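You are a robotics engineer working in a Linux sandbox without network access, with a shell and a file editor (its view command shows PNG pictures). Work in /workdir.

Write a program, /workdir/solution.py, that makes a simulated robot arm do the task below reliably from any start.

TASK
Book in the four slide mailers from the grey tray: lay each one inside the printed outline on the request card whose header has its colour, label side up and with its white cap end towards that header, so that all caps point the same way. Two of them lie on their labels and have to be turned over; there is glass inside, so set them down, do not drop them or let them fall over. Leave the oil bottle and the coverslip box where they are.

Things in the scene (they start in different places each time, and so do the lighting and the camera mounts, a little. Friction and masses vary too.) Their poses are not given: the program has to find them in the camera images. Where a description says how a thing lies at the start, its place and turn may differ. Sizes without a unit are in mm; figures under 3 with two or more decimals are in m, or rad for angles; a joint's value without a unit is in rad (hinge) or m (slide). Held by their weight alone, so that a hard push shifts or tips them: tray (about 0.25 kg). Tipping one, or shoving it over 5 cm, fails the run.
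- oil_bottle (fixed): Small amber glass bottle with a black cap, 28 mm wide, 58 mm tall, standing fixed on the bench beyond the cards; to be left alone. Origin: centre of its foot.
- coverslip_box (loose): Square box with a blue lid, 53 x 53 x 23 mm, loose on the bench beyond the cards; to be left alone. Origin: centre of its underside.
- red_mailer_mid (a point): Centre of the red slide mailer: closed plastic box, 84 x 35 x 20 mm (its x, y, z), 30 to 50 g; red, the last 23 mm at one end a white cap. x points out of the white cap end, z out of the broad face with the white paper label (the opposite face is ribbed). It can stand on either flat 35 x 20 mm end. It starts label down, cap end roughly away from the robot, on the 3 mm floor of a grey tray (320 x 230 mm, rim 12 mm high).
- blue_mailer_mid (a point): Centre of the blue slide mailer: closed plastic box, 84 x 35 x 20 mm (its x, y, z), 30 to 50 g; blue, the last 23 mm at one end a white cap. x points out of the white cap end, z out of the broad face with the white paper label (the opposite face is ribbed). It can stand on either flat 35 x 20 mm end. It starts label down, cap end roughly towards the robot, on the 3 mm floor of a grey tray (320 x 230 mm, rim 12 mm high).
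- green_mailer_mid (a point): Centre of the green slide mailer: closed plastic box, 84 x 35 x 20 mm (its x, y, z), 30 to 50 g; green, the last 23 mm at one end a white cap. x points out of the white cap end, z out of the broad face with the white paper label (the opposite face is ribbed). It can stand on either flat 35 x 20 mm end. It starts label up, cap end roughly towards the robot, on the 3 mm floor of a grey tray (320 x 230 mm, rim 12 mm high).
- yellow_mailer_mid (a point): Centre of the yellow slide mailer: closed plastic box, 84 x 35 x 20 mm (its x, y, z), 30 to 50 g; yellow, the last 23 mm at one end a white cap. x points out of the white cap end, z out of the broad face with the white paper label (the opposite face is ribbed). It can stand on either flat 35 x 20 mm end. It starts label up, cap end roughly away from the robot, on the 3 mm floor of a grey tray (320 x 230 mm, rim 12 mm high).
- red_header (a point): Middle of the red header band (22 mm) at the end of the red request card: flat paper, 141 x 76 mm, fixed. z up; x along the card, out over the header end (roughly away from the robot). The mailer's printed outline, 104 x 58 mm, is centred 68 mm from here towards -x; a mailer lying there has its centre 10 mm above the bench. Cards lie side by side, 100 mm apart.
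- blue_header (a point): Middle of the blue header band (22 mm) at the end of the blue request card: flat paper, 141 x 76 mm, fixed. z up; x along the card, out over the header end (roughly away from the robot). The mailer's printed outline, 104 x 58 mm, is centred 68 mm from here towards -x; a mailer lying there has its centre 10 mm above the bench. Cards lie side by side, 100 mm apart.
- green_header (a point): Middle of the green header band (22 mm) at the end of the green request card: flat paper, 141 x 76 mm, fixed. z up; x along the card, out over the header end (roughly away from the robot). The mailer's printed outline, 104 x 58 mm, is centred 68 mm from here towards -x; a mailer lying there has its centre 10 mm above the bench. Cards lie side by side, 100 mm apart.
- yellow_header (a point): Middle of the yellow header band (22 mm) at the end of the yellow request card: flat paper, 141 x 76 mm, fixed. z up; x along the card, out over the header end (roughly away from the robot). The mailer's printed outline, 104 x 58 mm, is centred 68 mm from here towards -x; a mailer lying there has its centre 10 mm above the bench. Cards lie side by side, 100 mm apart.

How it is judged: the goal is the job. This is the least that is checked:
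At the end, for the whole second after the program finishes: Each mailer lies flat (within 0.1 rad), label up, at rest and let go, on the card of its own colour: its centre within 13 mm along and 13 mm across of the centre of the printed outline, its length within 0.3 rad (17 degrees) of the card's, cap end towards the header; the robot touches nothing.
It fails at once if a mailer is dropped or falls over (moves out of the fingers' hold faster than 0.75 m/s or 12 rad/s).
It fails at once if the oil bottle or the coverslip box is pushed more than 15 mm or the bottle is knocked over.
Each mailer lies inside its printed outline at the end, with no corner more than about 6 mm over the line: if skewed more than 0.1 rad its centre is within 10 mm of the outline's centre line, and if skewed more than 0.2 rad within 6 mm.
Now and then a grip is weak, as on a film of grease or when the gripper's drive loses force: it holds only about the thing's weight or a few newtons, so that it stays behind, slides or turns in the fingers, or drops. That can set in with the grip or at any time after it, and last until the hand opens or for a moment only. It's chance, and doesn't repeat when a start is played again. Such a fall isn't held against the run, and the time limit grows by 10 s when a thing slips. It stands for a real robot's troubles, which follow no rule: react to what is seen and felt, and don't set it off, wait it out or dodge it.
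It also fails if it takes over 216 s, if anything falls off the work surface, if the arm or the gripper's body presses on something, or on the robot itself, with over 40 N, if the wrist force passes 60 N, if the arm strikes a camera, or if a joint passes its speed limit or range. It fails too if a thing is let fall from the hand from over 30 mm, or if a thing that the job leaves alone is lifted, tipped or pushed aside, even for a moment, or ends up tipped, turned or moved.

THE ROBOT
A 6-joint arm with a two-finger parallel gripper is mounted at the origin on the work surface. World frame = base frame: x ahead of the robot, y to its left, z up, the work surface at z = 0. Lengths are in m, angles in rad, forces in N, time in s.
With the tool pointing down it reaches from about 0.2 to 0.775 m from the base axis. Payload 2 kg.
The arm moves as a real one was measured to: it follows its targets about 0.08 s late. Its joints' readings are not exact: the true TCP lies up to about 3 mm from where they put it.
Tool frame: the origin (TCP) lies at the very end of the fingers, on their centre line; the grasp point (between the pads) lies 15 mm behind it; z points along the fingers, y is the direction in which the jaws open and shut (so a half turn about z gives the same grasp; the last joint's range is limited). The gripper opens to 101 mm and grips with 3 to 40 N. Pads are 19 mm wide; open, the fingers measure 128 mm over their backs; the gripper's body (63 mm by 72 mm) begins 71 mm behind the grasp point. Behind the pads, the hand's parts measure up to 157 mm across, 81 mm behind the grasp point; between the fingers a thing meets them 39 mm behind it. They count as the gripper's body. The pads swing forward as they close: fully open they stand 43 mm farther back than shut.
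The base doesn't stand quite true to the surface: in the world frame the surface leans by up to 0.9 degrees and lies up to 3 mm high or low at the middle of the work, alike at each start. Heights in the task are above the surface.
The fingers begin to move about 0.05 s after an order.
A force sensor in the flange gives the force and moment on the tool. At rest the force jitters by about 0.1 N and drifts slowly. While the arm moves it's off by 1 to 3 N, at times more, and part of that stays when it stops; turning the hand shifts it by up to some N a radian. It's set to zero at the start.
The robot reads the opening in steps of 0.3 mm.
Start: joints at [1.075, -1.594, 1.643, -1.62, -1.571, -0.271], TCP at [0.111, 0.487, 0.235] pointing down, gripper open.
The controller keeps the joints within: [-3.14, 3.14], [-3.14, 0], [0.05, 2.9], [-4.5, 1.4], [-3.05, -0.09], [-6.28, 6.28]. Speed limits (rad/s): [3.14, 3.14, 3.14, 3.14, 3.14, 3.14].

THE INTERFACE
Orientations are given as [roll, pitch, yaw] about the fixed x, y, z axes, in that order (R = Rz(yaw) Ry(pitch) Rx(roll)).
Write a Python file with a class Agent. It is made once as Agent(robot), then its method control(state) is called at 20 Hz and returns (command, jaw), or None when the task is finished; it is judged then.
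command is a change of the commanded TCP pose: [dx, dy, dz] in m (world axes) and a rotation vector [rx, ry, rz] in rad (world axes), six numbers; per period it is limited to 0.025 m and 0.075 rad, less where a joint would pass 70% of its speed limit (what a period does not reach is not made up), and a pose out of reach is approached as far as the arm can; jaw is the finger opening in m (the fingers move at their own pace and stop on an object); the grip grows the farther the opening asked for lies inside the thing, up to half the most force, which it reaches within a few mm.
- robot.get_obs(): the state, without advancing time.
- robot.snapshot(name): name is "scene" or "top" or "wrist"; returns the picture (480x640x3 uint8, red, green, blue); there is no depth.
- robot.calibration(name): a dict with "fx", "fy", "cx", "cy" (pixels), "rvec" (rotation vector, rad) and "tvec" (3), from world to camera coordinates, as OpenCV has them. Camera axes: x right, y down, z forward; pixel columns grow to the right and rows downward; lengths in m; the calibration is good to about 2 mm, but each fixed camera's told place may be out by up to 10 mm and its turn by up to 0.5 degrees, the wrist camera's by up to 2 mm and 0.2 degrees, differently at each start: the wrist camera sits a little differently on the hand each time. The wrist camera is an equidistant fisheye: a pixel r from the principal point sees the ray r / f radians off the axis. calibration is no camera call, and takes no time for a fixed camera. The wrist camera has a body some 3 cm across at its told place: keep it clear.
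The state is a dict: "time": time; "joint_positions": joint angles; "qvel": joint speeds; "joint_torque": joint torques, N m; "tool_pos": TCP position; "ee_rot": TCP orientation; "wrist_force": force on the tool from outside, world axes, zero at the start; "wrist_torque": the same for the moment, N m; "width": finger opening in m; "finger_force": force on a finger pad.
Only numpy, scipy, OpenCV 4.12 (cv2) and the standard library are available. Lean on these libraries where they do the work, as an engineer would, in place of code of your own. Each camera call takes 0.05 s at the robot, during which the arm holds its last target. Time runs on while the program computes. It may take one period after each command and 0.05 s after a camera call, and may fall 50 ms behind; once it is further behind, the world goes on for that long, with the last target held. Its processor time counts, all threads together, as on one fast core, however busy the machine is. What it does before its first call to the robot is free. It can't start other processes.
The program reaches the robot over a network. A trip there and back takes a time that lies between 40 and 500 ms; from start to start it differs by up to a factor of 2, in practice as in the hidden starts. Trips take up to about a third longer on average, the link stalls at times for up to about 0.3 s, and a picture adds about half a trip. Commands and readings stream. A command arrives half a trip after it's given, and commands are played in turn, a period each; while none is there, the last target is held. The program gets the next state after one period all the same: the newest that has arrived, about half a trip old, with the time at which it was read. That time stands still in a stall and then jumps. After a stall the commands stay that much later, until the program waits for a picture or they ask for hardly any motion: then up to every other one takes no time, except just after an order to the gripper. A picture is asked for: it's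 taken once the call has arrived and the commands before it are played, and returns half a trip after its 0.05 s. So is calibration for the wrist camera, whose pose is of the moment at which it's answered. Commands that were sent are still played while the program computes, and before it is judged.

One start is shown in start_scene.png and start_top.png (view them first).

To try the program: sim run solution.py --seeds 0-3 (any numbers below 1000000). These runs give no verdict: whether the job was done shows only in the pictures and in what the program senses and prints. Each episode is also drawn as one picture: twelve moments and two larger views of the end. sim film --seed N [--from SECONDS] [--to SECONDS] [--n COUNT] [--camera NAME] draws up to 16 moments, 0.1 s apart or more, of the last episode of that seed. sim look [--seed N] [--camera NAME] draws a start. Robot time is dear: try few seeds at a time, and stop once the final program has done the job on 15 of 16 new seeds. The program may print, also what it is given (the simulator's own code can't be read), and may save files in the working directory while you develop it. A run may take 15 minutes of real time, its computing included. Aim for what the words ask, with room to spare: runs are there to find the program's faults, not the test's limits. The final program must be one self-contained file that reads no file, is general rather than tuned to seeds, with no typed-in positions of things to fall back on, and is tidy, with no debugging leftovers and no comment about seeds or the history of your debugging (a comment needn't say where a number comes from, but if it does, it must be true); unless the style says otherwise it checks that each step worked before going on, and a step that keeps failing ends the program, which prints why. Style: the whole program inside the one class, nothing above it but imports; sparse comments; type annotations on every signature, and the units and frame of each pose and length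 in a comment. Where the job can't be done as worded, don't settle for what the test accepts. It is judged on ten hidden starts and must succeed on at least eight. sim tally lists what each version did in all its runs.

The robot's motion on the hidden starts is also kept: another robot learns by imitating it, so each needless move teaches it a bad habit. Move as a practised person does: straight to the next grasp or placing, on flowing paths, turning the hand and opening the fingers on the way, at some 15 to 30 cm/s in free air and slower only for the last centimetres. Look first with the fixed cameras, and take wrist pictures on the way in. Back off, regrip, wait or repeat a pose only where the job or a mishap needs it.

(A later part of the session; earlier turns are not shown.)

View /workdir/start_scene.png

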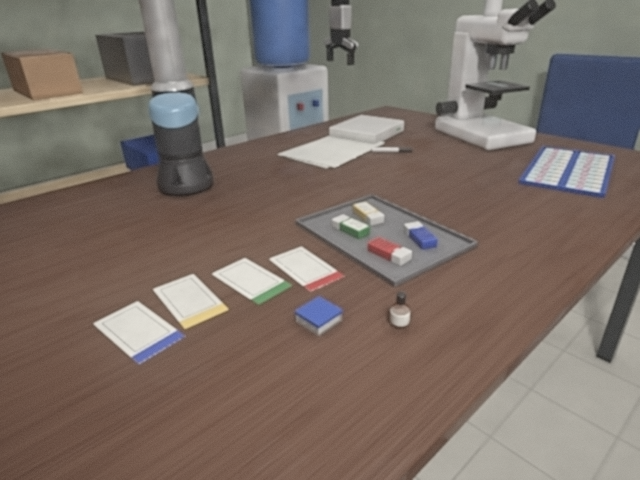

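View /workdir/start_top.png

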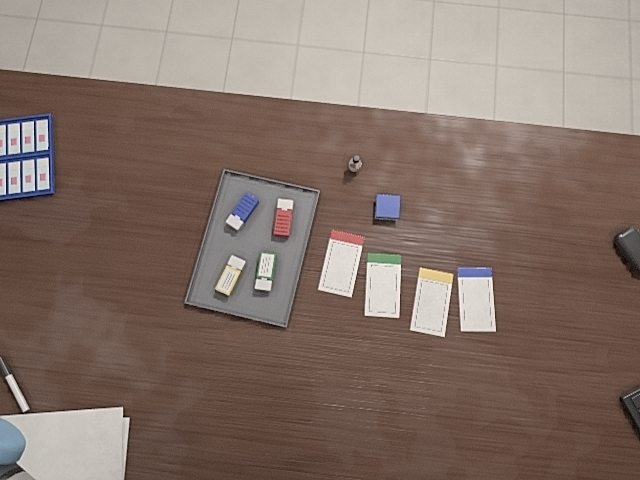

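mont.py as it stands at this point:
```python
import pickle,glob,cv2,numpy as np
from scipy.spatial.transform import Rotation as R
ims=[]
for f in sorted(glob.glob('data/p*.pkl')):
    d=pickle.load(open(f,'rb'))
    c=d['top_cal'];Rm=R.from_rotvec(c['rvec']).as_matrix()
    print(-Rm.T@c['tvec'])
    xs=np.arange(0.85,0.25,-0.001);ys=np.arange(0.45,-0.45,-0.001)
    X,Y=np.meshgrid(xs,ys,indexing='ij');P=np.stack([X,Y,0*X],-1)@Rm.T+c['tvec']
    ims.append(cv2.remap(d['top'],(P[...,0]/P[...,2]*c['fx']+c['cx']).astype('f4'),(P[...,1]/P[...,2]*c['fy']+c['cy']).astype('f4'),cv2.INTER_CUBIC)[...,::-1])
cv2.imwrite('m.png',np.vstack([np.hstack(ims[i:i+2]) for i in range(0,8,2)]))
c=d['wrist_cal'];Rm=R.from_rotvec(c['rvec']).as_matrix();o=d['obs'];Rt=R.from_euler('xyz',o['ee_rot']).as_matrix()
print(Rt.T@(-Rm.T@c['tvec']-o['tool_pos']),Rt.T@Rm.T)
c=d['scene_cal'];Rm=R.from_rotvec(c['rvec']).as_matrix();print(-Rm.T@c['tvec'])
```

```bash
cd /workdir; cat > solution.py <<'E'
from collections.abc import Generator, Iterable
from itertools import product
from typing import Any

import cv2
import numpy as np
from scipy.optimize import least_squares
from scipy.spatial.transform import Rotation


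class Agent:
    """Books four slide mailers onto their cards; one lying label down is stood on end and regripped.

    Lengths are in m, angles in rad, forces in N. Unless a comment says otherwise:
    - a pose is a 4x4 transform from a thing's frame to the world (base) frame;
    - a hand is [x, y, z, yaw, tilt] of the TCP in the world frame, with the jaw axis level,
      yaw not wrapped, and a positive tilt lowering the wrist camera;
    - a grip is the tool's 4x4 pose in the mailer's frame (x out of the cap, z out of the label);
    - a card's frame lies at the centre of its outline, x towards the header.
    """

    Steps = Generator[np.ndarray, None, Any]
    View = dict[str, Any]

    COLOURS = ("red", "blue", "green", "yellow")
    PERIOD = 0.05  # s
    MAX_GRASPS = 8

    HALF = np.array([0.042, 0.0175, 0.010])  # half sizes, m, mailer frame
    CAP_X = 0.019  # where the cap begins, m, mailer frame
    LABEL = (-0.0385, 0.0125, 0.0135)  # x from, x to, half width, m, mailer frame
    TAB = (0.015, 0.019, 0.006)  # likewise, the cap's tab
    PAPER = (-0.062, 0.057, 0.038)  # x from, x to, half width, m, card frame
    HEADER = (0.057, 0.079, 0.038)  # likewise
    TRAY = (-0.160, 0.160, 0.115)  # likewise, tray frame
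    TRAY_FLOOR, TRAY_RIM = 0.003, 0.012  # m above the bench

    PAD = 0.0104  # half width of a fingertip, m, along tool x
    FINGER = 0.0135  # thickness of a finger, m, along tool y
    SLACK = 0.014  # jaw opening beyond the mailer's width, m
    SQUEEZE = 0.008  # jaw order inside the mailer's width, m

    FAST, NEAR, CREEP = 0.28, 0.11, 0.02  # m/s
    TURN = 1.3  # rad/s

    def __init__(self, robot: Any) -> None:
        cv2.setNumThreads(1)
        self.robot = robot
        self.state = robot.get_obs()
        self.target = self._sensed_tool()  # the commanded TCP pose
        self.hand = self._hand_of(self.target)
        self.jaw = float(self.state["width"])  # m
        self.held_width = 0.0  # m; zero while the hand is empty
        self.top_lens = robot.calibration("top")
        self.wrist_lens = robot.calibration("wrist")
        self.mount = self._extrinsics(self.wrist_lens) @ self.target  # tool frame to camera frame
        self.mailers: dict[str, np.ndarray] = {}  # poses
        self.cards: dict[str, np.ndarray] = {}  # poses
        self.tray = np.eye(4)  # pose
        self.rough: list[np.ndarray] = []  # poses known only from the top camera
        self.top_offset = np.zeros(2)  # correction to the top camera's x, y, m, world frame
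        self.bench_info = np.diag(1 / np.array([0.003, 0.008, 0.008]) ** 2)
        self.bench_sum = np.zeros(3)
        self.script = self._run()

    def control(self, state: dict[str, Any]) -> tuple[np.ndarray, float] | None:
        self.state = state
        try:
            command = next(self.script, None)
        except RuntimeError as reason:
            print(f"Stopping: {reason}")
            return None
        return None if command is None else (command, self.jaw)

    # ---- The job ----

    def _run(self) -> Steps:
        self._survey()
        grasps = dict.fromkeys(self.COLOURS, 0)
        while todo := [c for c in self.COLOURS if not self._booked(c)]:
            colour = min(todo, key=self._urgency)
            grasps[colour] += 1
            if grasps[colour] > self.MAX_GRASPS:
                raise RuntimeError(f"the {colour} mailer is not on its card after {self.MAX_GRASPS} tries")
            trouble = yield from self._handle(colour)
            if trouble:
                print(f"The {colour} mailer {trouble}; looking for it")
                yield from self._recover(colour)
        yield from self._move([(self._backed_off(self.hand), self.FAST)])
        print("All four mailers are booked in")

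    def _booked(self, colour: str) -> bool:
        on_card = np.linalg.inv(self.cards[colour]) @ self.mailers[colour]
        turn = Rotation.from_matrix(on_card[:3, :3]).as_rotvec()
        return bool(np.all(np.abs(on_card[:2, 3]) < 0.008) and np.all(np.abs(turn) < 0.09))

    def _urgency(self, colour: str) -> float:
        """Standing mailers come first, hemmed-in ones last; otherwise label up first, then the nearest."""
        pose = self.mailers[colour]
        grips, _ = self._grips(pose[2, :3], [0.0])
        room = self._clearance(self._hand_of(pose @ grips), self._width(grips[0]), colour).max()
        distance = np.linalg.norm(pose[:2, 3] - self.hand[:2])
        return -9.0 if self._up_axis(pose) == 0 else distance - pose[2, 2] + 4 * (room < 0)

    def _handle(self, colour: str) -> Steps:
        """One grasp and one setting down; returns what went wrong, or None."""
        grip, pick, _ = self._plan(colour)
        yield from self._approach(colour, grip, pick)
        view = self._wrist_view()
        if not self._sight(view, colour):
            return "is not where it was expected"
        self._sight_card(view, colour)
        if self._booked(colour):
            return None
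        grip, pick, goal = self._plan(colour)
        if np.abs(pick - self.hand)[3:].max() > 0.6 and not self._astride(colour, pick):
            yield from self._approach(colour, grip, pick)
        if not (yield from self._grasp(colour, grip, pick)):
            return "was not gripped"
        carried = yield from self._carry(colour, grip, goal)
        if carried is None or not (yield from self._set_down(colour, *carried)):
            return "slipped out of the fingers"
        yield from self._release()
        if self._up_axis(self.mailers[colour]) != 0 and not self._sight(self._wrist_view(), colour):
            return "does not lie where it was put"
        return None

    def _astride(self, colour: str, pick: np.ndarray) -> bool:
        """Whether the open fingers already stand on either side of the mailer, as `pick` needs them."""
        offset = (np.linalg.inv(self.target) @ self.mailers[colour])[:3, 3]  # m, tool frame
        return bool(abs(pick[3] - self.hand[3]) < 0.15 and abs(offset[1]) < 0.006 and np.linalg.norm(offset) < 0.04)

    def _approach(self, colour: str, grip: np.ndarray, pick: np.ndarray) -> Steps:
        opening = self._width(grip) + self.SLACK
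        standing = self._up_axis(self.mailers[colour]) == 0
        if standing and self._astride(colour, pick):
            over = (self.hand + pick) / 2
            over[2] = max(self.hand[2], pick[2]) + 0.014
            yield from self._move([(over, self.FAST), (pick, self.FAST)])
            return
        path = [self._backed_off(pick)]
        if self.hand[2] < 0.045:
            path.insert(0, self._backed_off(self.hand))
        if any(self._up_axis(pose) == 0 for pose in self.mailers.values()):
            for hand in path:
                hand[2] = max(hand[2], 0.11)
        if len(path) == 2:
            path.insert(1, self._arch(*path))
        yield from self._move([(hand, self.FAST) for hand in path], opening)

    def _grasp(self, colour: str, grip: np.ndarray, pick: np.ndarray) -> Steps:
        error = np.abs(pick - self.hand)
        if self._astride(colour, pick):
            if error[:3].max() > 0.002 or error[3:].max() > 0.03:
                yield from self._move([(pick, self.NEAR)])
        else:
            above = pick.copy()
            above[:3] += 0.55 * (self._backed_off(pick) - pick)[:3]
            yield from self._move([(above, self.NEAR), (pick, self.NEAR)])
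        width = self._width(grip)
        self.jaw = width - self.SQUEEZE
        firm = 0
        for _ in range(40):
            yield np.zeros(6)
            firm = firm + 1 if abs(self.state["width"] - width) < 0.003 and self.state["finger_force"] > 0.2 else 0
            if firm >= 2:
                self.held_width = width
                return True
            if self.state["width"] < width - 0.005:
                break
        return False

    def _carry(self, colour: str, grip: np.ndarray, goal: np.ndarray) -> Steps:
        """Brings the mailer over `goal` and sees how it sits; returns (grip, goal), or None if it is lost."""
        grip = grip.copy()
        slid = (np.linalg.inv(self.mailers[colour]) @ self.target)[:3, 3] - grip[:3, 3]  # m, mailer frame
        grip[:3, 3] += slid - grip[:3, 1] * (slid @ grip[:3, 1])
        to_card = goal[2, 2] > 0.9
        path = [self._raised(self.hand, 0.032 if self._up_axis(self.mailers[colour]) == 0 else 0.052)]
        for slips in range(3):
            hover = self._raised(self._hand_of(goal @ grip, self.hand[3]), 0.036 if self._up_axis(goal) == 0 else 0.048)
            path += [self._arch(path[0], hover), hover] if path else [hover]
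            if not (yield from self._move([(hand, self.FAST) for hand in path])):
                return None
            view = self._wrist_view()
            grip, slipped = self._sight_held(view, colour, grip)
            if not self._holding():
                return None
            self._sight_card(view, colour)
            if to_card:
                goal = self._goal(colour)
            if not slipped:
                break
            print(f"The {colour} mailer has shifted in the fingers")
            goal = self._resting_goal(colour, grip, goal, insist=slips == 0)
            to_card, path = to_card and goal[2, 2] > 0.9, []
        return grip, self._rested(goal[:3, :3], goal[:2, 3])

    def _set_down(self, colour: str, grip: np.ndarray, goal: np.ndarray) -> Steps:
        """Lowers the mailer until the bench is felt; False if it is lost on the way."""
        place = self._hand_of(goal @ grip, self.hand[3])
        trace: list[tuple[float, float]] = []  # TCP height (m) and upward force (N), world frame
        path = [(self._raised(place, 0.02), self.NEAR), (self._raised(place, 0.004), self.NEAR),
                (self._raised(place, -0.0005), self.CREEP)]
        touch = None
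        for _ in range(7):
            for command in self._descent(path):
                yield command
                if not self._holding():
                    return False
                trace.append((self.state["tool_pos"][2], self.state["wrist_force"][2]))
                free = [force for height, force in trace[:-1] if height > place[2] + 0.002][-8:]
                if len(free) > 4 and trace[-1][0] < place[2] + 0.008 and trace[-1][1] > np.median(free) + 2.5:
                    touch = trace[-1][0]
                    break
            if touch is not None:
                break
            path = [(self._raised(self.hand, -0.001), self.CREEP)]
        self.mailers[colour] = goal
        if touch is not None:
            self._learn_bench(goal[:2, 3], self._bench(goal[:2, 3]) + touch - place[2], 0.0007)
            goal[2, 3] += touch - place[2]
            self.hand[2] = touch
            yield self._command(self.hand)
        return True

    def _descent(self, path: list[tuple[np.ndarray, float]]) -> Steps:
        """Runs the path, then holds until the readings have caught up with it."""
        for hand in self._trajectory(path, 6):
            yield self._command(hand)
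        caught_up = 0
        for _ in range(20):
            yield np.zeros(6)
            caught_up += abs(self.state["tool_pos"][2] - self.hand[2]) < 0.0003
            if caught_up > 1:
                return

    def _release(self) -> Steps:
        self.jaw = self.held_width + self.SLACK
        self.held_width = 0.0
        for _ in range(40):
            yield np.zeros(6)
            if self.state["width"] > self.jaw - self.SLACK + 0.003:
                return
        raise RuntimeError("the fingers do not open")

    def _recover(self, colour: str) -> Steps:
        """Finds a lost mailer again, and any other that it has knocked."""
        spot = (self.state["tool_pos"] if self.held_width else self.mailers[colour][:3, 3])[:2].copy()  # m, world
        self.held_width = 0.0
        self.jaw = 2 * self.HALF[1] + self.SLACK
        yaw = self.hand[3]
        lookout = np.array([*(spot - 0.03 * np.array([np.cos(yaw), np.sin(yaw)])), 0.15, yaw, 0.0])
        lookout[:2] *= min(1.0, 0.72 / np.linalg.norm(lookout[:2]))
        clear = self._raised(self.hand, max(0.0, 0.1 - self.hand[2]))
        yield from self._move([(clear, self.FAST), (lookout, self.FAST)])
        view = self._wrist_view()
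        missing = [] if self._search(view, colour, spot) else [colour]
        for other in self.COLOURS:
            before = self.mailers[other].copy()
            if other == colour or np.linalg.norm(before[:2, 3] - spot) > 0.14:
                continue
            if not self._sight(view, other):
                missing.append(other)
            elif np.abs(self.mailers[other] - before)[:3].max() < 0.06 and \
                    np.linalg.norm(self.mailers[other][:2, 3] - before[:2, 3]) < 0.005:
                self.mailers[other] = before
        if missing:
            bearing = np.arctan2(spot[1], spot[0])
            bearing += 0.9 if bearing > -0.1 else -0.9
            yield from self._move([(np.array([0.33 * np.cos(bearing), 0.33 * np.sin(bearing), 0.2, yaw, 0.0]), self.FAST)])
            view = self._top_view()
            for lost in missing:
                if not self._search(view, lost, None):
                    raise RuntimeError(f"the {lost} mailer cannot be found")

    # ---- Planning ----

    def _plan(self, colour: str) -> tuple[np.ndarray, np.ndarray, np.ndarray]:
        """The next grip, the hand that takes it, and the pose in which the mailer is to be set down."""
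        pose, goal = self.mailers[colour], self._goal(colour)
        leans = np.radians([25, 32, 39, 46])
        standing = self._up_axis(pose) == 0
        if standing or pose[2, 2] > 0.7:
            grips, cost = self._grips(np.eye(3)[2], np.sign(pose[2, 0]) * leans if standing else [0.0])
            picks, cost = self._extend(self.hand, cost, pose @ grips, self._width(grips[0]), colour)
            _, cost = self._extend(picks, cost, goal @ grips, self._width(grips[0]), colour)
            best = int(np.argmin(cost))
            plan = (cost[best], grips[best], picks[best], goal)
        else:
            plan = min((self._plan_turn(colour, goal, end * leans) for end in (1, -1)), key=lambda p: p[0])
        if plan[0] > 60:
            raise RuntimeError(f"there is no room to grip and place the {colour} mailer")
        return plan[1:]

    def _plan_turn(self, colour: str, goal: np.ndarray, leans: np.ndarray) -> tuple[float, np.ndarray, np.ndarray, np.ndarray]:
        """The best way to stand the mailer up, judged together with the way on from there to `goal`."""
        pose, end = self.mailers[colour], np.sign(leans[0])
        first, cost = self._grips(pose[2, :3], leans)
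        width = self._width(first[0])
        picks, cost = self._extend(self.hand, cost, pose @ first, width, colour)
        keep = self._best_variants(cost, len(leans))
        first, picks, cost = first[keep], picks[keep], cost[keep]
        second, final_cost = self._grips(np.eye(3)[2], leans)
        final_cost += self._strain(self._hand_of(goal @ second), self._width(second[0]), colour)
        keep = self._best_variants(final_cost, len(leans))
        second, final_cost = second[keep], final_cost[keep]

        headings = np.arctan2(goal[1, 0], goal[0, 0]) + np.arange(12) * np.pi / 6
        turns = Rotation.from_euler("ZY", [[h, -end * np.pi / 2] for h in headings]).as_matrix()
        stands = np.concatenate([self._rested(turns, spot) for spot in self._free_spots(colour)])
        puts, cost = self._extend(picks, cost, stands[:, None] @ first, width, colour)
        retakes = self._hand_of(stands[:, None] @ second)
        onward = final_cost + self._strain(retakes, self._width(second[0]), colour) \
            + self._travel(retakes, self._hand_of(goal @ second, retakes[..., 3]))
        swivel = np.abs(puts[:, :, None, 4] - retakes[:, None, :, 4]) / self.TURN \
            + 3 * (1 - np.cos(puts[:, :, None, 3] - retakes[:, None, :, 3]))
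        cost = cost + (swivel + onward[:, None]).min(axis=2)
        stand, best = np.unravel_index(np.argmin(cost), cost.shape)
        return cost[stand, best], first[best], picks[best], stands[stand]

    @staticmethod
    def _best_variants(cost: np.ndarray, leans: int) -> np.ndarray:
        """Index of the cheapest grip for each lean and camera side."""
        groups = cost.reshape(2 * leans, -1)
        return groups.argmin(axis=1) + groups.shape[1] * np.arange(2 * leans)

    def _grips(self, up: np.ndarray, leans: Iterable[float]) -> tuple[np.ndarray, np.ndarray]:
        """Grips from the long face nearest to `up` (mailer frame), leaning towards +x, and their costs."""
        axis = 1 + int(abs(up[2]) > abs(up[1]))
        along, face, across = np.eye(3)[0], np.eye(3)[axis] * np.copysign(1, up[axis]), np.eye(3)[3 - axis]
        base = max(-self.HALF[axis], self.HALF[axis] - 0.024)  # m along `face`
        # Gap under the fingertips and shift along the mailer, m.
        options = product(leans, (1, -1), (0.0055, 0.009, 0.0135), (0.0, 0.012, -0.012, 0.024, -0.024))
        lean, side, gap, shift = np.array(list(options)).T[..., None]
        back = np.sin(lean) * along + np.cos(lean) * face
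        tip = (base + gap + self.PAD * np.abs(np.sin(lean))) * face + (shift - 0.009 * np.sin(lean)) * along
        tcp = tip - self._pad_setback(2 * self.HALF[3 - axis]) * back  # m, mailer frame
        grips = self._pose(np.stack([np.cross(side * across, -back), side * across, -back], axis=-1), tcp)
        depth = np.abs(back) @ self.HALF - np.sum(tcp * back, axis=1)  # m from the TCP into the hand
        cost = 300 * (gap - 0.0055) + 70 * np.abs(shift)
        return grips, cost[:, 0] + 100 * (depth > 0.049)

    def _extend(self, start: np.ndarray, cost: np.ndarray, tools: np.ndarray, width: float,
                colour: str) -> tuple[np.ndarray, np.ndarray]:
        """The hands for the tool poses `tools`, and `cost` with the way there from `start` added."""
        hands = self._hand_of(tools, start[..., 3])
        return hands, cost + self._travel(start, hands) + self._strain(hands, width, colour)

    def _travel(self, start: np.ndarray, end: np.ndarray) -> np.ndarray:
        """Roughly the time (s) between two hands, more if the arm is awkward halfway."""
        step = end - start
        time = np.hypot(np.linalg.norm(step[..., :3], axis=-1) / self.FAST, np.linalg.norm(step[..., 3:], axis=-1) / self.TURN)
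        return time + self._awkwardness(self._raised(start + step / 2, 0.06))

    def _strain(self, hands: np.ndarray, width: float, colour: str) -> np.ndarray:
        room = self._clearance(hands, width, colour)
        arm = np.maximum(self._awkwardness(hands), self._awkwardness(self._backed_off(hands)))
        return arm + 1500 * np.maximum(0.003 - room, 0) + 6000 * np.maximum(-room, 0)

    def _awkwardness(self, hands: np.ndarray) -> np.ndarray:
        """Cost of an arm that is nearly stretched, folded, over its base, or low at the wrist."""
        offset, wrist, upper, fore, shoulder, tool = 0.1333, 0.0997, 0.425, 0.3922, 0.1625, 0.333  # link lengths, m
        pointing = self._tool_of(hands)[..., :3, 2]
        centre = hands[..., :3] - tool * pointing  # m, world frame
        radius = np.maximum(np.linalg.norm(centre[..., :2], axis=-1), offset)
        pan = np.arctan2(centre[..., 1], centre[..., 0]) - np.arcsin(offset / radius)
        link = np.cross(np.stack([-np.sin(pan), np.cos(pan), 0 * pan], axis=-1), pointing)
        joint = centre + wrist * link / np.linalg.norm(link, axis=-1, keepdims=True)  # m, world frame
        span = np.hypot(joint[..., 0] * np.cos(pan) + joint[..., 1] * np.sin(pan), joint[..., 2] - shoulder)
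        excess = np.maximum.reduce([span - (upper + fore - 0.04), 0.25 - span, 0.24 - radius, 0.12 - joint[..., 2]])
        return 60 * np.maximum(excess, 0) + 100 * (excess > 0.028)

    def _clearance(self, hands: np.ndarray, width: float, colour: str) -> np.ndarray:
        """Least distance (m) from the hand, shut on `width` or opened, to anything but its own mailer."""
        inner, outer = width / 2 + 0.002, (width + self.SLACK) / 2 + self.FINGER
        tips = product((-self.PAD, self.PAD), (inner, -inner, outer, -outer), [-self._pad_setback(width)], [0])
        fingers = product([0], (outer - 0.009, 0.009 - outer), (-0.012, -0.03), [0.006])
        body = product((-0.026, 0.026), (-0.04, 0.04), [-0.096], [0.016])
        camera = [(*np.linalg.inv(self.mount)[:3, 3], 0.033)]
        balls = np.array([*tips, *fingers, *body, *camera], np.float32)  # centre and radius, m, tool frame
        tools = self._tool_of(hands)
        points = balls[:, :3] @ tools[..., :3, :3].swapaxes(-1, -2) + tools[..., None, :3, 3]
        return (self._distance(points, colour) - balls[:, 3]).min(axis=-1)

    def _distance(self, points: np.ndarray, colour: str) -> np.ndarray:
        """Distance (m) of world points from the bench, the tray, the other mailers and the things beyond the cards."""
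        flat = points.reshape(-1, 3)
        height = flat[:, 2] - self._bench(flat[:, :2])
        edge = self._tray_margin(flat[:, :2])
        distance = np.minimum(height - self.TRAY_FLOOR * (edge < 0),
                              np.maximum(np.abs(edge + 0.002) - 0.004, height - self.TRAY_RIM))
        row = np.array([card[:2, 3] for card in self.cards.values()])
        beyond = np.maximum(row[:, 0].mean() + 0.1 - flat[:, 0], flat[:, 1] - row[:, 1].max() - 0.07)
        distance = np.minimum(distance, np.maximum(beyond, height - 0.058))
        for other, pose in self.mailers.items():
            if other != colour:
                near = np.flatnonzero(np.abs(flat[:, 1] - pose[1, 3]) < 0.09)
                outside = np.abs((flat[near] - pose[:3, 3]) @ pose[:3, :3]) - self.HALF
                distance[near] = np.minimum(distance[near], outside.max(axis=1))
        return distance.reshape(points.shape[:-1])

    def _free_spots(self, colour: str) -> list[np.ndarray]:
        """Level places (x, y, m, world frame) where the mailer can stand."""
        card, lying = self.cards[colour], self.mailers[colour][:2, 3]
        before_row = np.array([card[0, 3] - 0.13, max(c[1, 3] for c in self.cards.values()) - 0.05])
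        spots = [card[:2, 3], (card @ [-0.12, 0, 0, 1])[:2], before_row, lying]
        others = [pose[:2, 3] for other, pose in self.mailers.items() if other != colour]
        free = [spot for spot in spots if abs(self._tray_margin(spot)) > 0.03
                and np.linalg.norm(others - spot, axis=1).min() > 0.075]
        if not free:
            raise RuntimeError(f"there is no free place to stand the {colour} mailer")
        return free

    def _goal(self, colour: str) -> np.ndarray:
        """The mailer's pose in its outline, a little to one side if the tray crowds the card."""
        card = self.cards[colour]
        sides = np.array([card @ [x, y, 0, 1] for y in (0.034, -0.034) for x in (-0.04, 0, 0.04)])
        left, right = np.clip(0.006 - self._tray_margin(sides[:, :2]).reshape(2, 3).min(axis=1), 0, 0.004)
        turn = Rotation.from_euler("z", np.arctan2(card[1, 0], card[0, 0])).as_matrix()
        return self._rested(turn, (card @ [0, right - left, 0, 1])[:2])

    def _resting_goal(self, colour: str, grip: np.ndarray, goal: np.ndarray, insist: bool) -> np.ndarray:
        """After a slip: `goal` if wanted and within reach, else the face on which it is easiest to rest."""
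        quarters = np.arange(4)
        turns = goal[:3, :3] @ Rotation.from_rotvec(np.outer(quarters * np.pi / 2, grip[:3, 1])).as_matrix()
        goals = self._rested(turns, goal[:2, 3])
        hands, cost = self._extend(self.hand, 8.0 * insist * (quarters > 0), goals @ grip, self.held_width, colour)
        return goals[np.argmin(cost + 100 * (np.abs(hands[:, 4]) > 1.2))]

    # ---- Motion ----

    def _move(self, path: list[tuple[np.ndarray, float]], opening: float | None = None) -> Steps:
        """Flows through (hand, speed in m/s) waypoints; brakes and returns False if the mailer is lost."""
        hands = self._trajectory(path, 9)
        for index, hand in enumerate(hands):
            if opening is not None and index >= len(hands) // 2:
                self.jaw = opening
            step = hand - self.hand
            yield self._command(hand)
            if self.held_width and not self._holding():
                for share in (0.8, 0.55, 0.3, 0.1):
                    yield self._command(self.hand + share * step)
                return False
        return True

    def _trajectory(self, path: list[tuple[np.ndarray, float]], blend: int) -> np.ndarray:
        """One hand per period along the waypoints, with corners and ends rounded over `blend` periods."""
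        points = np.array([self.hand] + [hand for hand, _ in path])
        steps = np.diff(points, axis=0)
        spans = np.maximum(np.linalg.norm(steps[:, :3], axis=1) / [speed for _, speed in path],
                           np.linalg.norm(steps[:, 3:], axis=1) / self.TURN)
        times = np.r_[0, np.cumsum(spans + 1e-6)] / self.PERIOD
        ticks = np.arange(2 - blend, np.ceil(times[-1]) + blend)
        window = np.hanning(blend + 2)[1:-1]
        return np.stack([np.convolve(np.interp(ticks, times, column), window / window.sum(), "valid")
                         for column in points.T], axis=1)

    def _command(self, hand: np.ndarray) -> np.ndarray:
        before, self.target, self.hand = self.target, self._tool_of(hand), hand.copy()
        turn = Rotation.from_matrix(self.target[:3, :3] @ before[:3, :3].T).as_rotvec()
        return np.r_[self.target[:3, 3] - before[:3, 3], turn]

    def _holding(self) -> bool:
        return abs(self.state["width"] - self.held_width) < 0.004

    def _backed_off(self, hands: np.ndarray) -> np.ndarray:
        backed = self._raised(hands, 0.035)
        backed[..., :3] -= 0.025 * self._tool_of(hands)[..., :3, 2]
        return backed

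    def _arch(self, start: np.ndarray, end: np.ndarray) -> np.ndarray:
        return self._raised((start + end) / 2, min(0.03, 0.1 * np.linalg.norm(end[:2] - start[:2])))

    @staticmethod
    def _raised(hands: np.ndarray, height: float) -> np.ndarray:
        return hands + np.array([0, 0, height, 0, 0])

    # ---- Geometry ----

    @staticmethod
    def _pose(turn: np.ndarray, position: np.ndarray) -> np.ndarray:
        pose = np.zeros(turn.shape[:-2] + (4, 4))
        pose[..., :3, :3], pose[..., :3, 3], pose[..., 3, 3] = turn, position, 1
        return pose

    def _tool_of(self, hands: np.ndarray) -> np.ndarray:
        yaw, tilt = hands[..., 3], hands[..., 4]
        cy, sy, ct, st = np.cos(yaw), np.sin(yaw), np.cos(tilt), np.sin(tilt)
        turn = np.stack([cy * ct, sy, -cy * st, sy * ct, -cy, -sy * st, -st, 0 * st, -ct], axis=-1)
        return self._pose(turn.reshape(hands.shape[:-1] + (3, 3)), hands[..., :3])

    @staticmethod
    def _hand_of(tools: np.ndarray, near_yaw: np.ndarray | float = 0.0) -> np.ndarray:
        """The hand for a tool pose, with the yaw nearest `near_yaw` that the last joint allows."""
        yaw = np.arctan2(tools[..., 0, 1], -tools[..., 1, 1])
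        tilt = np.arctan2(-tools[..., 0, 2] * np.cos(yaw) - tools[..., 1, 2] * np.sin(yaw), -tools[..., 2, 2])
        yaw = near_yaw + (yaw - near_yaw + np.pi) % (2 * np.pi) - np.pi
        yaw = yaw - 2 * np.pi * np.sign(yaw) * (np.abs(yaw) > 4.9)
        return np.concatenate([tools[..., :3, 3], np.stack([yaw, tilt], axis=-1)], axis=-1)

    def _sensed_tool(self) -> np.ndarray:
        return self._pose(Rotation.from_euler("xyz", self.state["ee_rot"]).as_matrix(), self.state["tool_pos"])

    def _width(self, grip: np.ndarray) -> float:
        return float(2 * self.HALF[np.argmax(np.abs(grip[:3, 1]))])

    @staticmethod
    def _pad_setback(width: float) -> float:
        """How far (m) the fingertips stand behind the TCP at an opening of `width` m, up to 0.06."""
        return 3.15 * width ** 2

    @staticmethod
    def _up_axis(pose: np.ndarray) -> int:
        return int(np.argmax(np.abs(pose[2, :3])))

    def _rested(self, turns: np.ndarray, spot: np.ndarray) -> np.ndarray:
        """Poses of a mailer that is turned so and rests at `spot` (x, y, m, world frame)."""
        poses = self._pose(turns, np.r_[spot, self._floor(spot)])
        poses[..., 2, 3] += np.abs(turns[..., 2, :]) @ self.HALF
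        return poses

    def _tray_margin(self, spots: np.ndarray) -> np.ndarray:
        """Distance (m) of world x, y outside the tray's edge; negative inside."""
        return (np.abs((spots - self.tray[:2, 3]) @ self.tray[:2, :2]) - self.TRAY[1:]).max(axis=-1)

    def _floor(self, spot: np.ndarray) -> float:
        return float(self._bench(spot) + self.TRAY_FLOOR * (self._tray_margin(spot) < 0))

    def _bench(self, spots: np.ndarray) -> np.ndarray:
        """Height (m, world frame) of the bench: a plane, refined by every sighting and touch."""
        plane = np.linalg.solve(self.bench_info, self.bench_sum)
        return plane[0] + (spots - [0.5, 0.0]) @ plane[1:]

    def _learn_bench(self, spot: np.ndarray, height: float, sigma: float) -> None:
        row = np.array([1.0, spot[0] - 0.5, spot[1]]) / sigma
        self.bench_info += np.outer(row, row)
        self.bench_sum += row * height / sigma

    @staticmethod
    def _corners(rectangle: tuple[float, float, float], z: float = 0.0) -> np.ndarray:
        start, end, half = rectangle
        return np.array([[start, -half, z], [end, -half, z], [end, half, z], [start, half, z]])

    @staticmethod
    def _apply(pose: np.ndarray, points: np.ndarray) -> np.ndarray:
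        return points @ pose[:3, :3].T + pose[:3, 3]

    # ---- Cameras ----

    def _extrinsics(self, lens: dict[str, Any]) -> np.ndarray:
        return self._pose(Rotation.from_rotvec(np.ravel(lens["rvec"])).as_matrix(), np.ravel(lens["tvec"]))

    def _view(self, image: np.ndarray, lens: dict[str, Any], to_camera: np.ndarray, fisheye: bool) -> View:
        return {"image": image.astype(np.float32), "lens": lens, "to_camera": to_camera, "fisheye": fisheye,
                "eye": np.linalg.inv(to_camera)[:3, 3], "hidden": np.zeros(image.shape[:2], np.uint8)}

    def _top_view(self) -> View:
        to_camera = self._extrinsics(self.top_lens) @ self._pose(np.eye(3), np.r_[-self.top_offset, 0])
        return self._view(self.robot.snapshot("top"), self.top_lens, to_camera, False)

    def _wrist_view(self) -> View:
        image = self.robot.snapshot("wrist")
        self.state = self.robot.get_obs()
        sensed = self._sensed_tool()
        if np.abs(self.state["qvel"]).max() < 0.02 and np.abs(sensed - self.target).max() > 0.003:
            self.target, self.hand = sensed, self._hand_of(sensed, self.hand[3])  # the arm fell short
        view = self._view(image, self.wrist_lens, self.mount @ np.linalg.inv(self.target), True)
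        half, tip = self.state["width"] / 2, -self._pad_setback(self.state["width"])
        # The outline of the hand, m, tool frame.
        parts = [list(product((-0.04, 0.04), (-0.04, 0.04), (-0.09, -0.13)))]
        for side in (1, -1):
            knuckle = list(product((-0.012, 0.012), (side * half, side * (half + 0.016)), [tip - 0.032]))
            parts.append(knuckle + list(product((-0.011, 0.011), (side * half, side * (half + 0.013)), [tip])))
            parts.append(knuckle + list(product((-0.016, 0.016), (0, side * 0.035), [-0.09]))
                         + [(0.016, side * (half + 0.028), tip - 0.04)])
        for part in parts:
            self._hide(view, self._apply(self.target, np.array(part)))
        return view

    def _hide(self, view: View, points: np.ndarray) -> None:
        cv2.fillConvexPoly(view["hidden"], cv2.convexHull(self._project(view, points).round().astype(np.int32)), 1)

    def _project(self, view: View, points: np.ndarray) -> np.ndarray:
        """Pixels of world points (m)."""
        rays, lens = self._apply(view["to_camera"], points), view["lens"]
        if view["fisheye"]:
            off_axis = np.hypot(rays[..., 0], rays[..., 1]) + 1e-9
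            scale = np.arctan2(off_axis, rays[..., 2]) / off_axis
        else:
            scale = 1 / rays[..., 2]
        return rays[..., :2] * scale[..., None] * [lens["fx"], lens["fy"]] + [lens["cx"], lens["cy"]]

    @staticmethod
    def _sample(image: np.ndarray, pixels: np.ndarray, outside: float = 0.0) -> np.ndarray:
        return cv2.remap(image, pixels.astype(np.float32), None, cv2.INTER_LINEAR, borderValue=outside)

    @staticmethod
    def _tint(rgb: np.ndarray, colour: str) -> np.ndarray:
        """How strongly each pixel shows the colour, from 0 to about 1."""
        r, g, b = np.moveaxis(rgb, -1, 0)
        total = r + g + b + 40
        if colour == "white":
            return np.minimum(np.minimum(r, g), b) / 200
        if colour == "grey":
            return np.clip(1.2 - 20 * np.abs(r - b) / total, 0, 1)
        if colour == "red":
            strength = 4.5 * (np.minimum(r - 2 * g + b, r - b) / total - 0.09)
        elif colour == "blue":
            strength = 6 * ((b - np.maximum(r, g)) / total - 0.02)
        elif colour == "green":
            strength = 8 * ((g - np.maximum(r, b)) / total - 0.015)
        else:
            strength = 10 * ((np.minimum(r, g) - b - 0.7 * np.abs(r - g)) / total - 0.02)
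        return np.clip(strength, 0, 1)

    # ---- Finding things ----

    def _survey(self) -> None:
        view = self._top_view()
        grid, bench = self._bench_map(view)
        white = self._tint(bench, "white")
        grey = self._tint(cv2.GaussianBlur(bench, (0, 0), 1), "grey")
        for colour in self.COLOURS:
            layers = [(self._tint(bench, colour), self.HEADER), (white, self.PAPER)]
            score, card = self._match_flat(grid, layers, np.linspace(-0.6, 0.6, 9))
            if score < 0.4:
                raise RuntimeError(f"the {colour} card cannot be found")
            self.cards[colour], _ = self._fit(view, "white", card, np.eye(3), [0.01, 0.01, 0.0005, 0.001, 0.001, 0.2], 5)
            grey[self._covers(grid, card, self.PAPER)] = 0
        score, self.tray = self._match_flat(grid, [(grey, self.TRAY)], np.arange(-np.pi / 2, np.pi / 2, 0.15))
        yaw = np.arctan2(self.tray[1, 0], self.tray[0, 0])
        score, self.tray = self._match_flat(grid, [(grey, self.TRAY)], yaw + np.linspace(-0.08, 0.08, 7))
        if score < 0.4:
            raise RuntimeError("the tray cannot be found")
        self.tray[:2, 3] += (view["eye"][:2] - self.tray[:2, 3]) * self.TRAY_RIM / 2 / view["eye"][2]
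        for colour in self.COLOURS:
            if not self._search(view, colour, None, in_tray=True):
                raise RuntimeError(f"the {colour} mailer cannot be found in the tray")
        self.rough = [self.tray, *self.cards.values(), *self.mailers.values()]

    def _bench_map(self, view: View) -> tuple[np.ndarray, np.ndarray]:
        """A 4 mm grid of world points over the working area, and the picture laid onto it."""
        grid = np.stack(np.meshgrid(np.arange(0.12, 0.9, 0.004), np.arange(-0.56, 0.56, 0.004), [0.0]), axis=-1)[:, :, 0]
        return grid, self._sample(cv2.blur(view["image"], (3, 3)), self._project(view, grid))

    @staticmethod
    def _covers(points: np.ndarray, pose: np.ndarray, rectangle: tuple[float, float, float], margin: float = 0.0) -> np.ndarray:
        x, y = np.moveaxis((points[..., :2] - pose[:2, 3]) @ pose[:2, :2], -1, 0)
        return (x > rectangle[0] - margin) & (x < rectangle[1] + margin) & (np.abs(y) < rectangle[2] + margin)

    def _match_flat(self, grid: np.ndarray, layers: list[tuple[np.ndarray, tuple[float, float, float]]],
                    yaws: np.ndarray) -> tuple[float, np.ndarray]:
        """Score and pose of a flat thing whose rectangles each stand out in their layer of the bench map."""
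        cell = grid[0, 1, 0] - grid[0, 0, 0]  # m
        reach = int(max(np.hypot(max(-r[0], r[1]), r[2]) for _, r in layers) / cell) + 4
        best = (-np.inf, np.eye(4))
        for yaw in yaws:
            turn, score = Rotation.from_euler("z", yaw).as_matrix(), 0
            for layer, rectangle in layers:
                shape = np.zeros((2 * reach + 1,) * 2, np.float32)
                outline = (self._corners(rectangle) @ turn.T)[:, :2] / cell + reach
                cv2.fillConvexPoly(shape, (outline * 16).round().astype(np.int32), 1.0, shift=4)
                ring = cv2.dilate(shape, np.ones((7, 7), np.uint8)) - shape
                score = score + cv2.filter2D(layer, -1, shape / shape.sum() - ring / ring.sum(), borderType=cv2.BORDER_CONSTANT)
            _, peak, _, (column, row) = cv2.minMaxLoc(score)
            if peak > best[0]:
                best = (peak, self._pose(turn, grid[row, column]))
        return best

    def _search(self, view: View, colour: str, near: np.ndarray | None, in_tray: bool = False) -> bool:
        """Finds a mailer however it rests: anywhere, or around `near` (x, y, m, world frame)."""
        grid, bench = self._bench_map(view)
        tint = self._tint(bench, colour)
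        tint[self._covers(grid, self.cards[colour], self.HEADER, 0.006)] = 0
        if in_tray:
            tint[self._tray_margin(grid[..., :2]) > 0] = 0
        if near is not None:
            tint[np.linalg.norm(grid[..., :2] - near, axis=-1) > 0.25] = 0
        tint = cv2.GaussianBlur(tint, (0, 0), 4)
        faces = [(0, 0), (0, 180)] if in_tray else [(0, 0), (0, 180), (0, 90), (0, -90), (90, 0), (-90, 0)]
        turns = Rotation.from_euler("ZYX", [(yaw, *face) for face in faces for yaw in range(0, 360, 15)], degrees=True)
        found = []
        for _ in range(1 if in_tray else 3):
            _, peak, _, (column, row) = cv2.minMaxLoc(tint)
            if peak < 0.02:
                break
            cv2.circle(tint, (column, row), 16, 0.0, -1)
            poses = self._rested(turns.as_matrix(), grid[row, column, :2])
            found.append(self._match_mailer(view, colour, poses, 0.003 if view["fisheye"] else 0.0025, 0.03))
        for score, pose in sorted(found, key=lambda match: -match[0]):
            if score > 0.6 and (not view["fisheye"] or self._refine(view, colour, pose)):
                if not view["fisheye"]:
                    self.mailers[colour] = pose
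                return True
        return False

    def _sight(self, view: View, colour: str) -> bool:
        """Measures a resting mailer in a wrist picture."""
        before = self.mailers[colour]
        twists = self._pose(Rotation.from_euler("z", [0.0, -0.15, 0.15]).as_matrix(), np.zeros(3))
        poses = twists @ before
        poses[:, :3, 3] = before[:3, 3]
        _, pose = self._match_mailer(view, colour, poses, 0.002, 0.03)
        if not self._refine(view, colour, pose) and not self._search(view, colour, before[:2, 3]):
            return False
        self._correct_rough(before, self.mailers[colour])
        return True

    def _refine(self, view: View, colour: str, pose: np.ndarray) -> bool:
        """Fits the mailer's edges and checks which way round it is; keeps the pose if it fits."""
        axis = self._up_axis(pose)
        up = pose[:3, axis] * np.sign(pose[2, axis])
        level = Rotation.align_vectors([0, 0, 1], up)[0].as_matrix() @ pose[:3, :3]
        pose = self._facing(view, colour, self._rested(level, pose[:2, 3]))
        pose, support = self._fit(view, colour, pose, np.eye(3), [0.02, 0.02, 0.003, 0.008, 0.008, 0.3], 8)
        if support < 0.8:
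            leaning, better = self._fit(view, colour, pose, np.eye(3), [0.02, 0.02, 0.015, 0.3, 0.3, 0.3], 10)
            if better > support + 0.1:
                pose, support = leaning, better
        if support < 0.6:
            return False
        self.mailers[colour] = pose
        if abs(pose[2, axis]) > 0.999:
            lift = pose[2, 3] - self.HALF[axis] - self._floor(pose[:2, 3])  # m above the expected floor
            if abs(lift) < 0.007:
                self._learn_bench(pose[:2, 3], self._bench(pose[:2, 3]) + lift, 0.002)
        return True

    def _facing(self, view: View, colour: str, pose: np.ndarray) -> np.ndarray:
        """Of the four ways in which the coloured part can fill the same space, the one that is seen."""
        flips = self._pose(np.array([np.diag(d) for d in ((1, 1, 1), (1, -1, -1), (-1, -1, 1), (-1, 1, -1))]), np.zeros(3))
        flips[2:, 0, 3] = self.CAP_X - self.HALF[0]
        return self._match_mailer(view, colour, pose @ flips[:2 if self._up_axis(pose) == 0 else 4], 0.0015, 0.008)[1]

    def _sight_held(self, view: View, colour: str, grip: np.ndarray) -> tuple[np.ndarray, bool]:
        """The grip as the wrist camera sees it, and whether the mailer has slipped."""
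        axes, expected = self.target[:3, :3], self.target @ np.linalg.inv(grip)
        loose = [0.01, 0.003, 0.01, 0.005, 0.2, 0.005]
        pose, support = self._fit(view, colour, expected, axes, loose, 9)
        if support < 0.75:
            pad = np.array([0, 0, -0.012])  # m, tool frame
            turns = Rotation.from_euler("y", np.arange(-1.8, 1.81, 0.15)).as_matrix()
            poses = self.target @ self._pose(turns, pad - turns @ pad) @ np.linalg.inv(grip)
            guess = self._match_mailer(view, colour, poses, 0.002, 0.03, level=False)[1]
            turned, better = self._fit(view, colour, guess, axes, loose, 9)
            if better > support:
                pose, support = turned, better
        seen = np.linalg.inv(self.target) @ pose  # mailer in the tool frame
        pitch = Rotation.from_matrix(seen[:3, :3] @ grip[:3, :3]).as_rotvec()[1]
        if support < 0.5:
            pose, pitch = expected, 0.0
        elif abs(pitch) < 0.07:
            start = self._pose(expected[:3, :3], pose[:3, 3])
            pose, pitch = self._fit(view, colour, start, axes, [0.003, 0.003, 0.003, 0.003, 0.003, 0.003], 4)[0], 0.0
        self._hide(view, self._apply(pose, 1.1 * self.HALF * np.array(list(product((1, -1), repeat=3)))))
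        centre = (np.linalg.inv(self.target) @ pose)[:3, 3]  # m, tool frame
        slipped = bool(pitch or np.linalg.norm((centre - np.linalg.inv(grip)[:3, 3])[::2]) > 0.007)
        if not slipped:
            # The jaws centre the mailer, so any offset across them is the camera's.
            self.mount = self.mount @ self._pose(np.eye(3), [0, np.clip(centre[1], -0.002, 0.002), 0])
        turn = Rotation.from_euler("y", pitch).as_matrix() @ grip[:3, :3].T
        return np.linalg.inv(self._pose(turn, centre * [1, 0, 1])), slipped

    def _sight_card(self, view: View, colour: str) -> None:
        before = self.cards[colour]
        if np.linalg.norm(before[:2, 3] - self.hand[:2]) > 0.15:
            return
        start = before.copy()
        start[2, 3] = self._bench(before[:2, 3])
        card, support = self._fit(view, "white", start, np.eye(3), [0.006, 0.006, 0.002, 0.005, 0.005, 0.03], 14)
        if support > 0.6:
            self.cards[colour] = card
            self._learn_bench(card[:2, 3], card[2, 3], 0.002)
            self._correct_rough(before, card)

    def _correct_rough(self, before: np.ndarray, after: np.ndarray) -> None:
        """Passes the wrist camera's correction of one thing on to all that only the top camera has seen."""
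        shift = after[:2, 3] - before[:2, 3]  # m, world frame
        if any(pose is before for pose in self.rough) and np.linalg.norm(shift) < 0.03:
            self.rough = [pose for pose in self.rough if pose is not before]
            self.top_offset += shift
            for pose in self.rough:
                pose[:2, 3] += shift

    def _faces(self, start: float, end: float) -> list[tuple[np.ndarray, np.ndarray]]:
        """Outward normal and corners (m, mailer frame) of the faces of the piece from x = start to end."""
        low, high = np.r_[start, -self.HALF[1:]], np.r_[end, self.HALF[1:]]
        faces = []
        for axis, side in product(range(3), (0, 1)):
            picks = np.roll([[side, 0, 0], [side, 1, 0], [side, 1, 1], [side, 0, 1]], axis, axis=1)
            corners = np.where(picks, high, low)
            if not np.all(corners[:, 0] == self.CAP_X):
                faces.append(((2 * side - 1) * np.eye(3)[axis], corners))
        return faces

    def _match_mailer(self, view: View, colour: str, poses: np.ndarray, cell: float, reach: float,
                      level: bool = True) -> tuple[float, np.ndarray]:
        """Draws each pose and slides it up to `reach` m over the picture, resampled in cells of `cell` m.

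        Returns the best score and pose; with `level`, the pose keeps its height.
        """
        centre, eye = poses[:, :3, 3].mean(axis=0), view["eye"]
        distance = np.linalg.norm(centre - eye)
        axes = Rotation.align_vectors(centre - eye, [0, 0, 1])[0].as_matrix()
        half, slide = int(0.06 / cell), int(reach / cell)
        span = np.arange(-half - slide, half + slide + 1) * cell
        plane = centre + np.stack(np.meshgrid(span, span), axis=-1) @ axes[:, :2].T
        pixels = self._project(view, plane)
        patch = self._sample(cv2.blur(view["image"], (3, 3)) if view["fisheye"] else view["image"], pixels)
        tint, white = self._tint(patch, colour), self._tint(patch, "white")
        tint[self._sample(view["hidden"], pixels) > 0] = 0
        on_bench = eye + (plane - eye) * (eye[2] / np.maximum(eye[2] - plane[..., 2:], 1e-3))
        tint[self._covers(on_bench, self.cards[colour], self.HEADER, 0.003) & (not self.held_width)] *= 0.3
        edges = np.minimum(cv2.morphologyEx(white, cv2.MORPH_GRADIENT, np.ones((3, 3), np.uint8)), 0.15)
        layers = ((tint, 1.0), (white, 0.3), (edges, 0.3))

        parts = [(n, c, (255, 0, 0)) for n, c in self._faces(-self.HALF[0], self.CAP_X)]
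        parts += [(n, c, (0, 255, 0)) for n, c in self._faces(self.CAP_X, self.HALF[0])]
        parts += [(np.array([0, 0, side]), self._corners(mark, side * self.HALF[2]), (0, 255, 0))
                  for mark, side in ((self.LABEL, 1), (self.TAB, 1), (self.TAB, -1))]
        normals, corners, paints = (np.array(column) for column in zip(*parts))
        best = (-np.inf, poses[0])
        for pose in poses:
            rays = (self._apply(pose, corners) - eye) @ axes
            outlines = ((rays[..., :2] / rays[..., 2:] * distance / cell + half) * 2 + 0.5).round().astype(np.int32)
            drawing = np.zeros((4 * half + 2, 4 * half + 2, 3), np.uint8)
            facing = np.flatnonzero(np.sum((normals @ pose[:3, :3].T @ axes) * rays[:, 0], axis=1) < 0)
            for index in facing:
                cv2.fillConvexPoly(drawing, outlines[index], paints[index].tolist())
            rims = cv2.polylines(np.zeros(drawing.shape[:2], np.uint8), list(outlines[facing]), True, 255, 3)
            drawing[..., 2] = rims
            drawn = cv2.split(cv2.resize(drawing, None, fx=0.5, fy=0.5, interpolation=cv2.INTER_AREA).astype(np.float32))
            _, score, _, (column, row) = cv2.minMaxLoc(cv2.matchTemplate(tint, drawn[0], cv2.TM_CCOEFF_NORMED))
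            for (layer, weight), shape in zip(layers[1:], drawn[1:]):
                if shape.any():
                    window = layer[row:row + 2 * half + 1, column:column + 2 * half + 1]
                    score += weight * float(np.corrcoef(window.ravel(), shape.ravel())[0, 1])
            if score > best[0]:
                moved = pose.copy()
                moved[:3, 3] += axes[:, :2] @ [column - slide, row - slide] * cell
                if level:
                    moved[:3, 3] = eye + (moved[:3, 3] - eye) * (pose[2, 3] - eye[2]) / (moved[2, 3] - eye[2])
                best = (score, moved)
        return best

    def _edges(self, colour: str, eye: np.ndarray) -> np.ndarray:
        """Where the colour ends, seen from `eye`: rows of point, direction and a way inwards (m, thing's frame).

        "white" stands for a card's paper, any other colour for a mailer's body.
        """
        lines = []
        if colour == "white":
            corners = self._corners(self.PAPER)
            lines = [(a, b, -(a + b)) for a, b in zip(corners, np.roll(corners, 1, axis=0))]
        else:
            faces = [(n, c) for n, c in self._faces(-self.HALF[0], self.CAP_X) if n @ (eye - c[0]) > 0]
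            sides = [(a, b, c.mean(axis=0) - (a + b) / 2 - 0.01 * n * (a[0] + b[0] < 0))
                     for n, c in faces for a, b in zip(c, np.roll(c, 1, axis=0))]
            middles = [tuple(a + b) for a, b, _ in sides]
            lines = [side for side, middle in zip(sides, middles) if middles.count(middle) == 1]
            if eye[2] > 0.3 * np.linalg.norm(eye):
                corners = self._corners(self.LABEL, self.HALF[2])
                lines += [(a, b, (a + b) / 2 - corners.mean(axis=0)) for a, b in zip(corners, np.roll(corners, 1, axis=0))]
        rows = []
        for a, b, inwards in lines:
            count = int(np.linalg.norm(b - a) / (0.005 if colour == "white" else 0.0025))
            rows += [(point, b - a, inwards) for point in np.linspace(a, b, count + 3)[2:-2]
                     if colour == "white" or point[0] < self.TAB[0] or abs(point[1]) > self.TAB[2] + 0.002]
        return np.array(rows)

    def _find_edges(self, view: View, colour: str, pose: np.ndarray, reach: int) -> tuple[np.ndarray, ...]:
        """For the model's edge points in view: the points, and their normals, places and clarity in the picture."""
        edges = self._edges(colour, self._apply(np.linalg.inv(pose), view["eye"]))
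        points = edges[:, 0]
        pixels, along, inwards = (self._project(view, self._apply(pose, points + 0.01 * way))
                                  for way in (0, edges[:, 1], edges[:, 2]))
        normals = (along - pixels)[:, ::-1] * [1, -1]
        normals *= -np.copysign(1, np.sum(normals * (inwards - pixels), axis=1, keepdims=True))
        normals /= np.linalg.norm(normals, axis=1, keepdims=True) + 1e-12
        offsets = np.arange(-reach - 4, reach + 4.1, 0.5)
        probes = pixels[:, None] + offsets[:, None] * normals[:, None]
        hidden = self._sample(view["hidden"], probes, 1.0) > 0
        colours = cv2.blur(self._sample(view["image"], probes), (3, 1))
        tint = self._tint(colours, colour)
        if colour == "white" and view["fisheye"]:
            tint = cv2.morphologyEx(tint, cv2.MORPH_CLOSE, np.ones((1, 11), np.uint8))  # wipes the printed line
        drop = (tint[:, 4:-12] - tint[:, 12:-4]) * ~(hidden[:, 4:-12] | hidden[:, 12:-4])
        index = np.argmax(drop * (1 - 0.4 * (offsets[8:-8] / reach) ** 2), axis=1)
        rows = np.arange(len(points))
        around = index[:, None] + 8 + np.arange(-4, 5)
        sharpness = np.linalg.norm(np.gradient(colours, axis=1), axis=2)[rows[:, None], around] ** 4 + 1e-9
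        found = pixels + normals * (np.sum(sharpness * offsets[around], axis=1) / sharpness.sum(axis=1))[:, None]
        shown = ~hidden[:, len(offsets) // 2 - 6:len(offsets) // 2 + 7].any(axis=1)
        return points[shown], normals[shown], found[shown], (drop[rows, index] > 0.12)[shown]

    def _fit(self, view: View, colour: str, start: np.ndarray, axes: np.ndarray, sigmas: list[float],
             reach: int) -> tuple[np.ndarray, float]:
        """Fits a pose to edges up to `reach` pixels away; returns it and the share of its outline that agrees.

        `sigmas` say how far it may be from `start`, along (m) and about (rad) the columns of `axes`.
        """
        def moved(change: np.ndarray) -> np.ndarray:
            shift, turn = (change * sigmas).reshape(2, 3) @ axes.T
            return self._pose(cv2.Rodrigues(turn)[0] @ start[:3, :3], start[:3, 3] + shift)

        def misfit(change: np.ndarray) -> np.ndarray:
            return np.sum((self._project(view, self._apply(moved(change), points)) - found) * normals, axis=1)

        def residuals(change: np.ndarray) -> np.ndarray:
            error = misfit(change)[clear]
            return np.r_[0.6 * error / (1 + (error / tolerance) ** 2) ** 0.35, change]

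        change = np.zeros(6)
        for window in (reach, max(3, reach // 2), 3):
            points, normals, found, clear = self._find_edges(view, colour, moved(change), window)
            if clear.sum() < 12:
                return start, 0.0
            tolerance = window / 3
            change = least_squares(residuals, change, method="lm", ftol=1e-3, max_nfev=50).x
        return moved(change), float(np.mean(clear & (np.abs(misfit(change)) < 1.5)))
E
cat > off.py <<'E'
import pickle,glob,cv2,numpy as np,time,sys
from solution import Agent
np.set_printoptions(precision=3,suppress=True,linewidth=160)
D=[pickle.load(open(f,'rb')) for f in sorted(glob.glob('data/p*.pkl'))]
class Fake:
    def __init__(s,d): s.d=d
    def get_obs(s): return s.d['obs']
    def calibration(s,n): return s.d[n+'_cal']
    def snapshot(s,n): return s.d[n]
def draw(a,view,im,k=1):
    def poly(p,col):
        q=np.concatenate([np.linspace(u,v,8) for u,v in zip(p,np.roll(p,-1,0))])
        cv2.polylines(im,[(((a._project(view,q)+.5)*k-.5)*16).astype(np.int32)],True,col,1,cv2.LINE_AA,4)
    poly(a._apply(a.tray,a._corners(a.TRAY,.012)),(255,255,0))
    for c in a.cards: poly(a._apply(a.cards[c],a._corners(a.PAPER)),(255,0,255))
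    for c,p in a.mailers.items():
        e=a._apply(np.linalg.inv(p),view['eye'])
        for n,q in a._faces(-.042,.019)+a._faces(.019,.042):
            if n@(e-q[0])>0: poly(a._apply(p,q),(0,255,255))
        if e[2]>0: poly(a._apply(p,a._corners(a.LABEL,.01)),(0,0,255))
if __name__=='__main__':
  ds=D+[dict(D[0],top=cv2.imread(f'looks/t{s}.png')[...,::-1].copy()) for s in range(10,46)]
  ims=[]
  for i,d in enumerate(ds):
    a=Agent(Fake(d));t=time.time()
    try: a._survey()
    except RuntimeError as e: print(i,e)
    t=time.time()-t
    ok=[(round(a.mailers[c][2,2]),round(a.mailers[c][0,0])) for c in a.mailers]==[(-1,1),(-1,-1),(1,-1),(1,1)]
    print(i,round(t,2),ok,end='; ')
    im=cv2.resize(d['top'][...,::-1],None,fx=1.5,fy=1.5);draw(a,a._top_view(),im,1.5);ims.append(im[190:610,170:800])
  cv2.imwrite('m.png',np.vstack([np.hstack([ims[j] for j in r]) for r in ([0,1,2],[4,5,7],[12,13,17],[19,23,41])]))
E
python3 off.py
```

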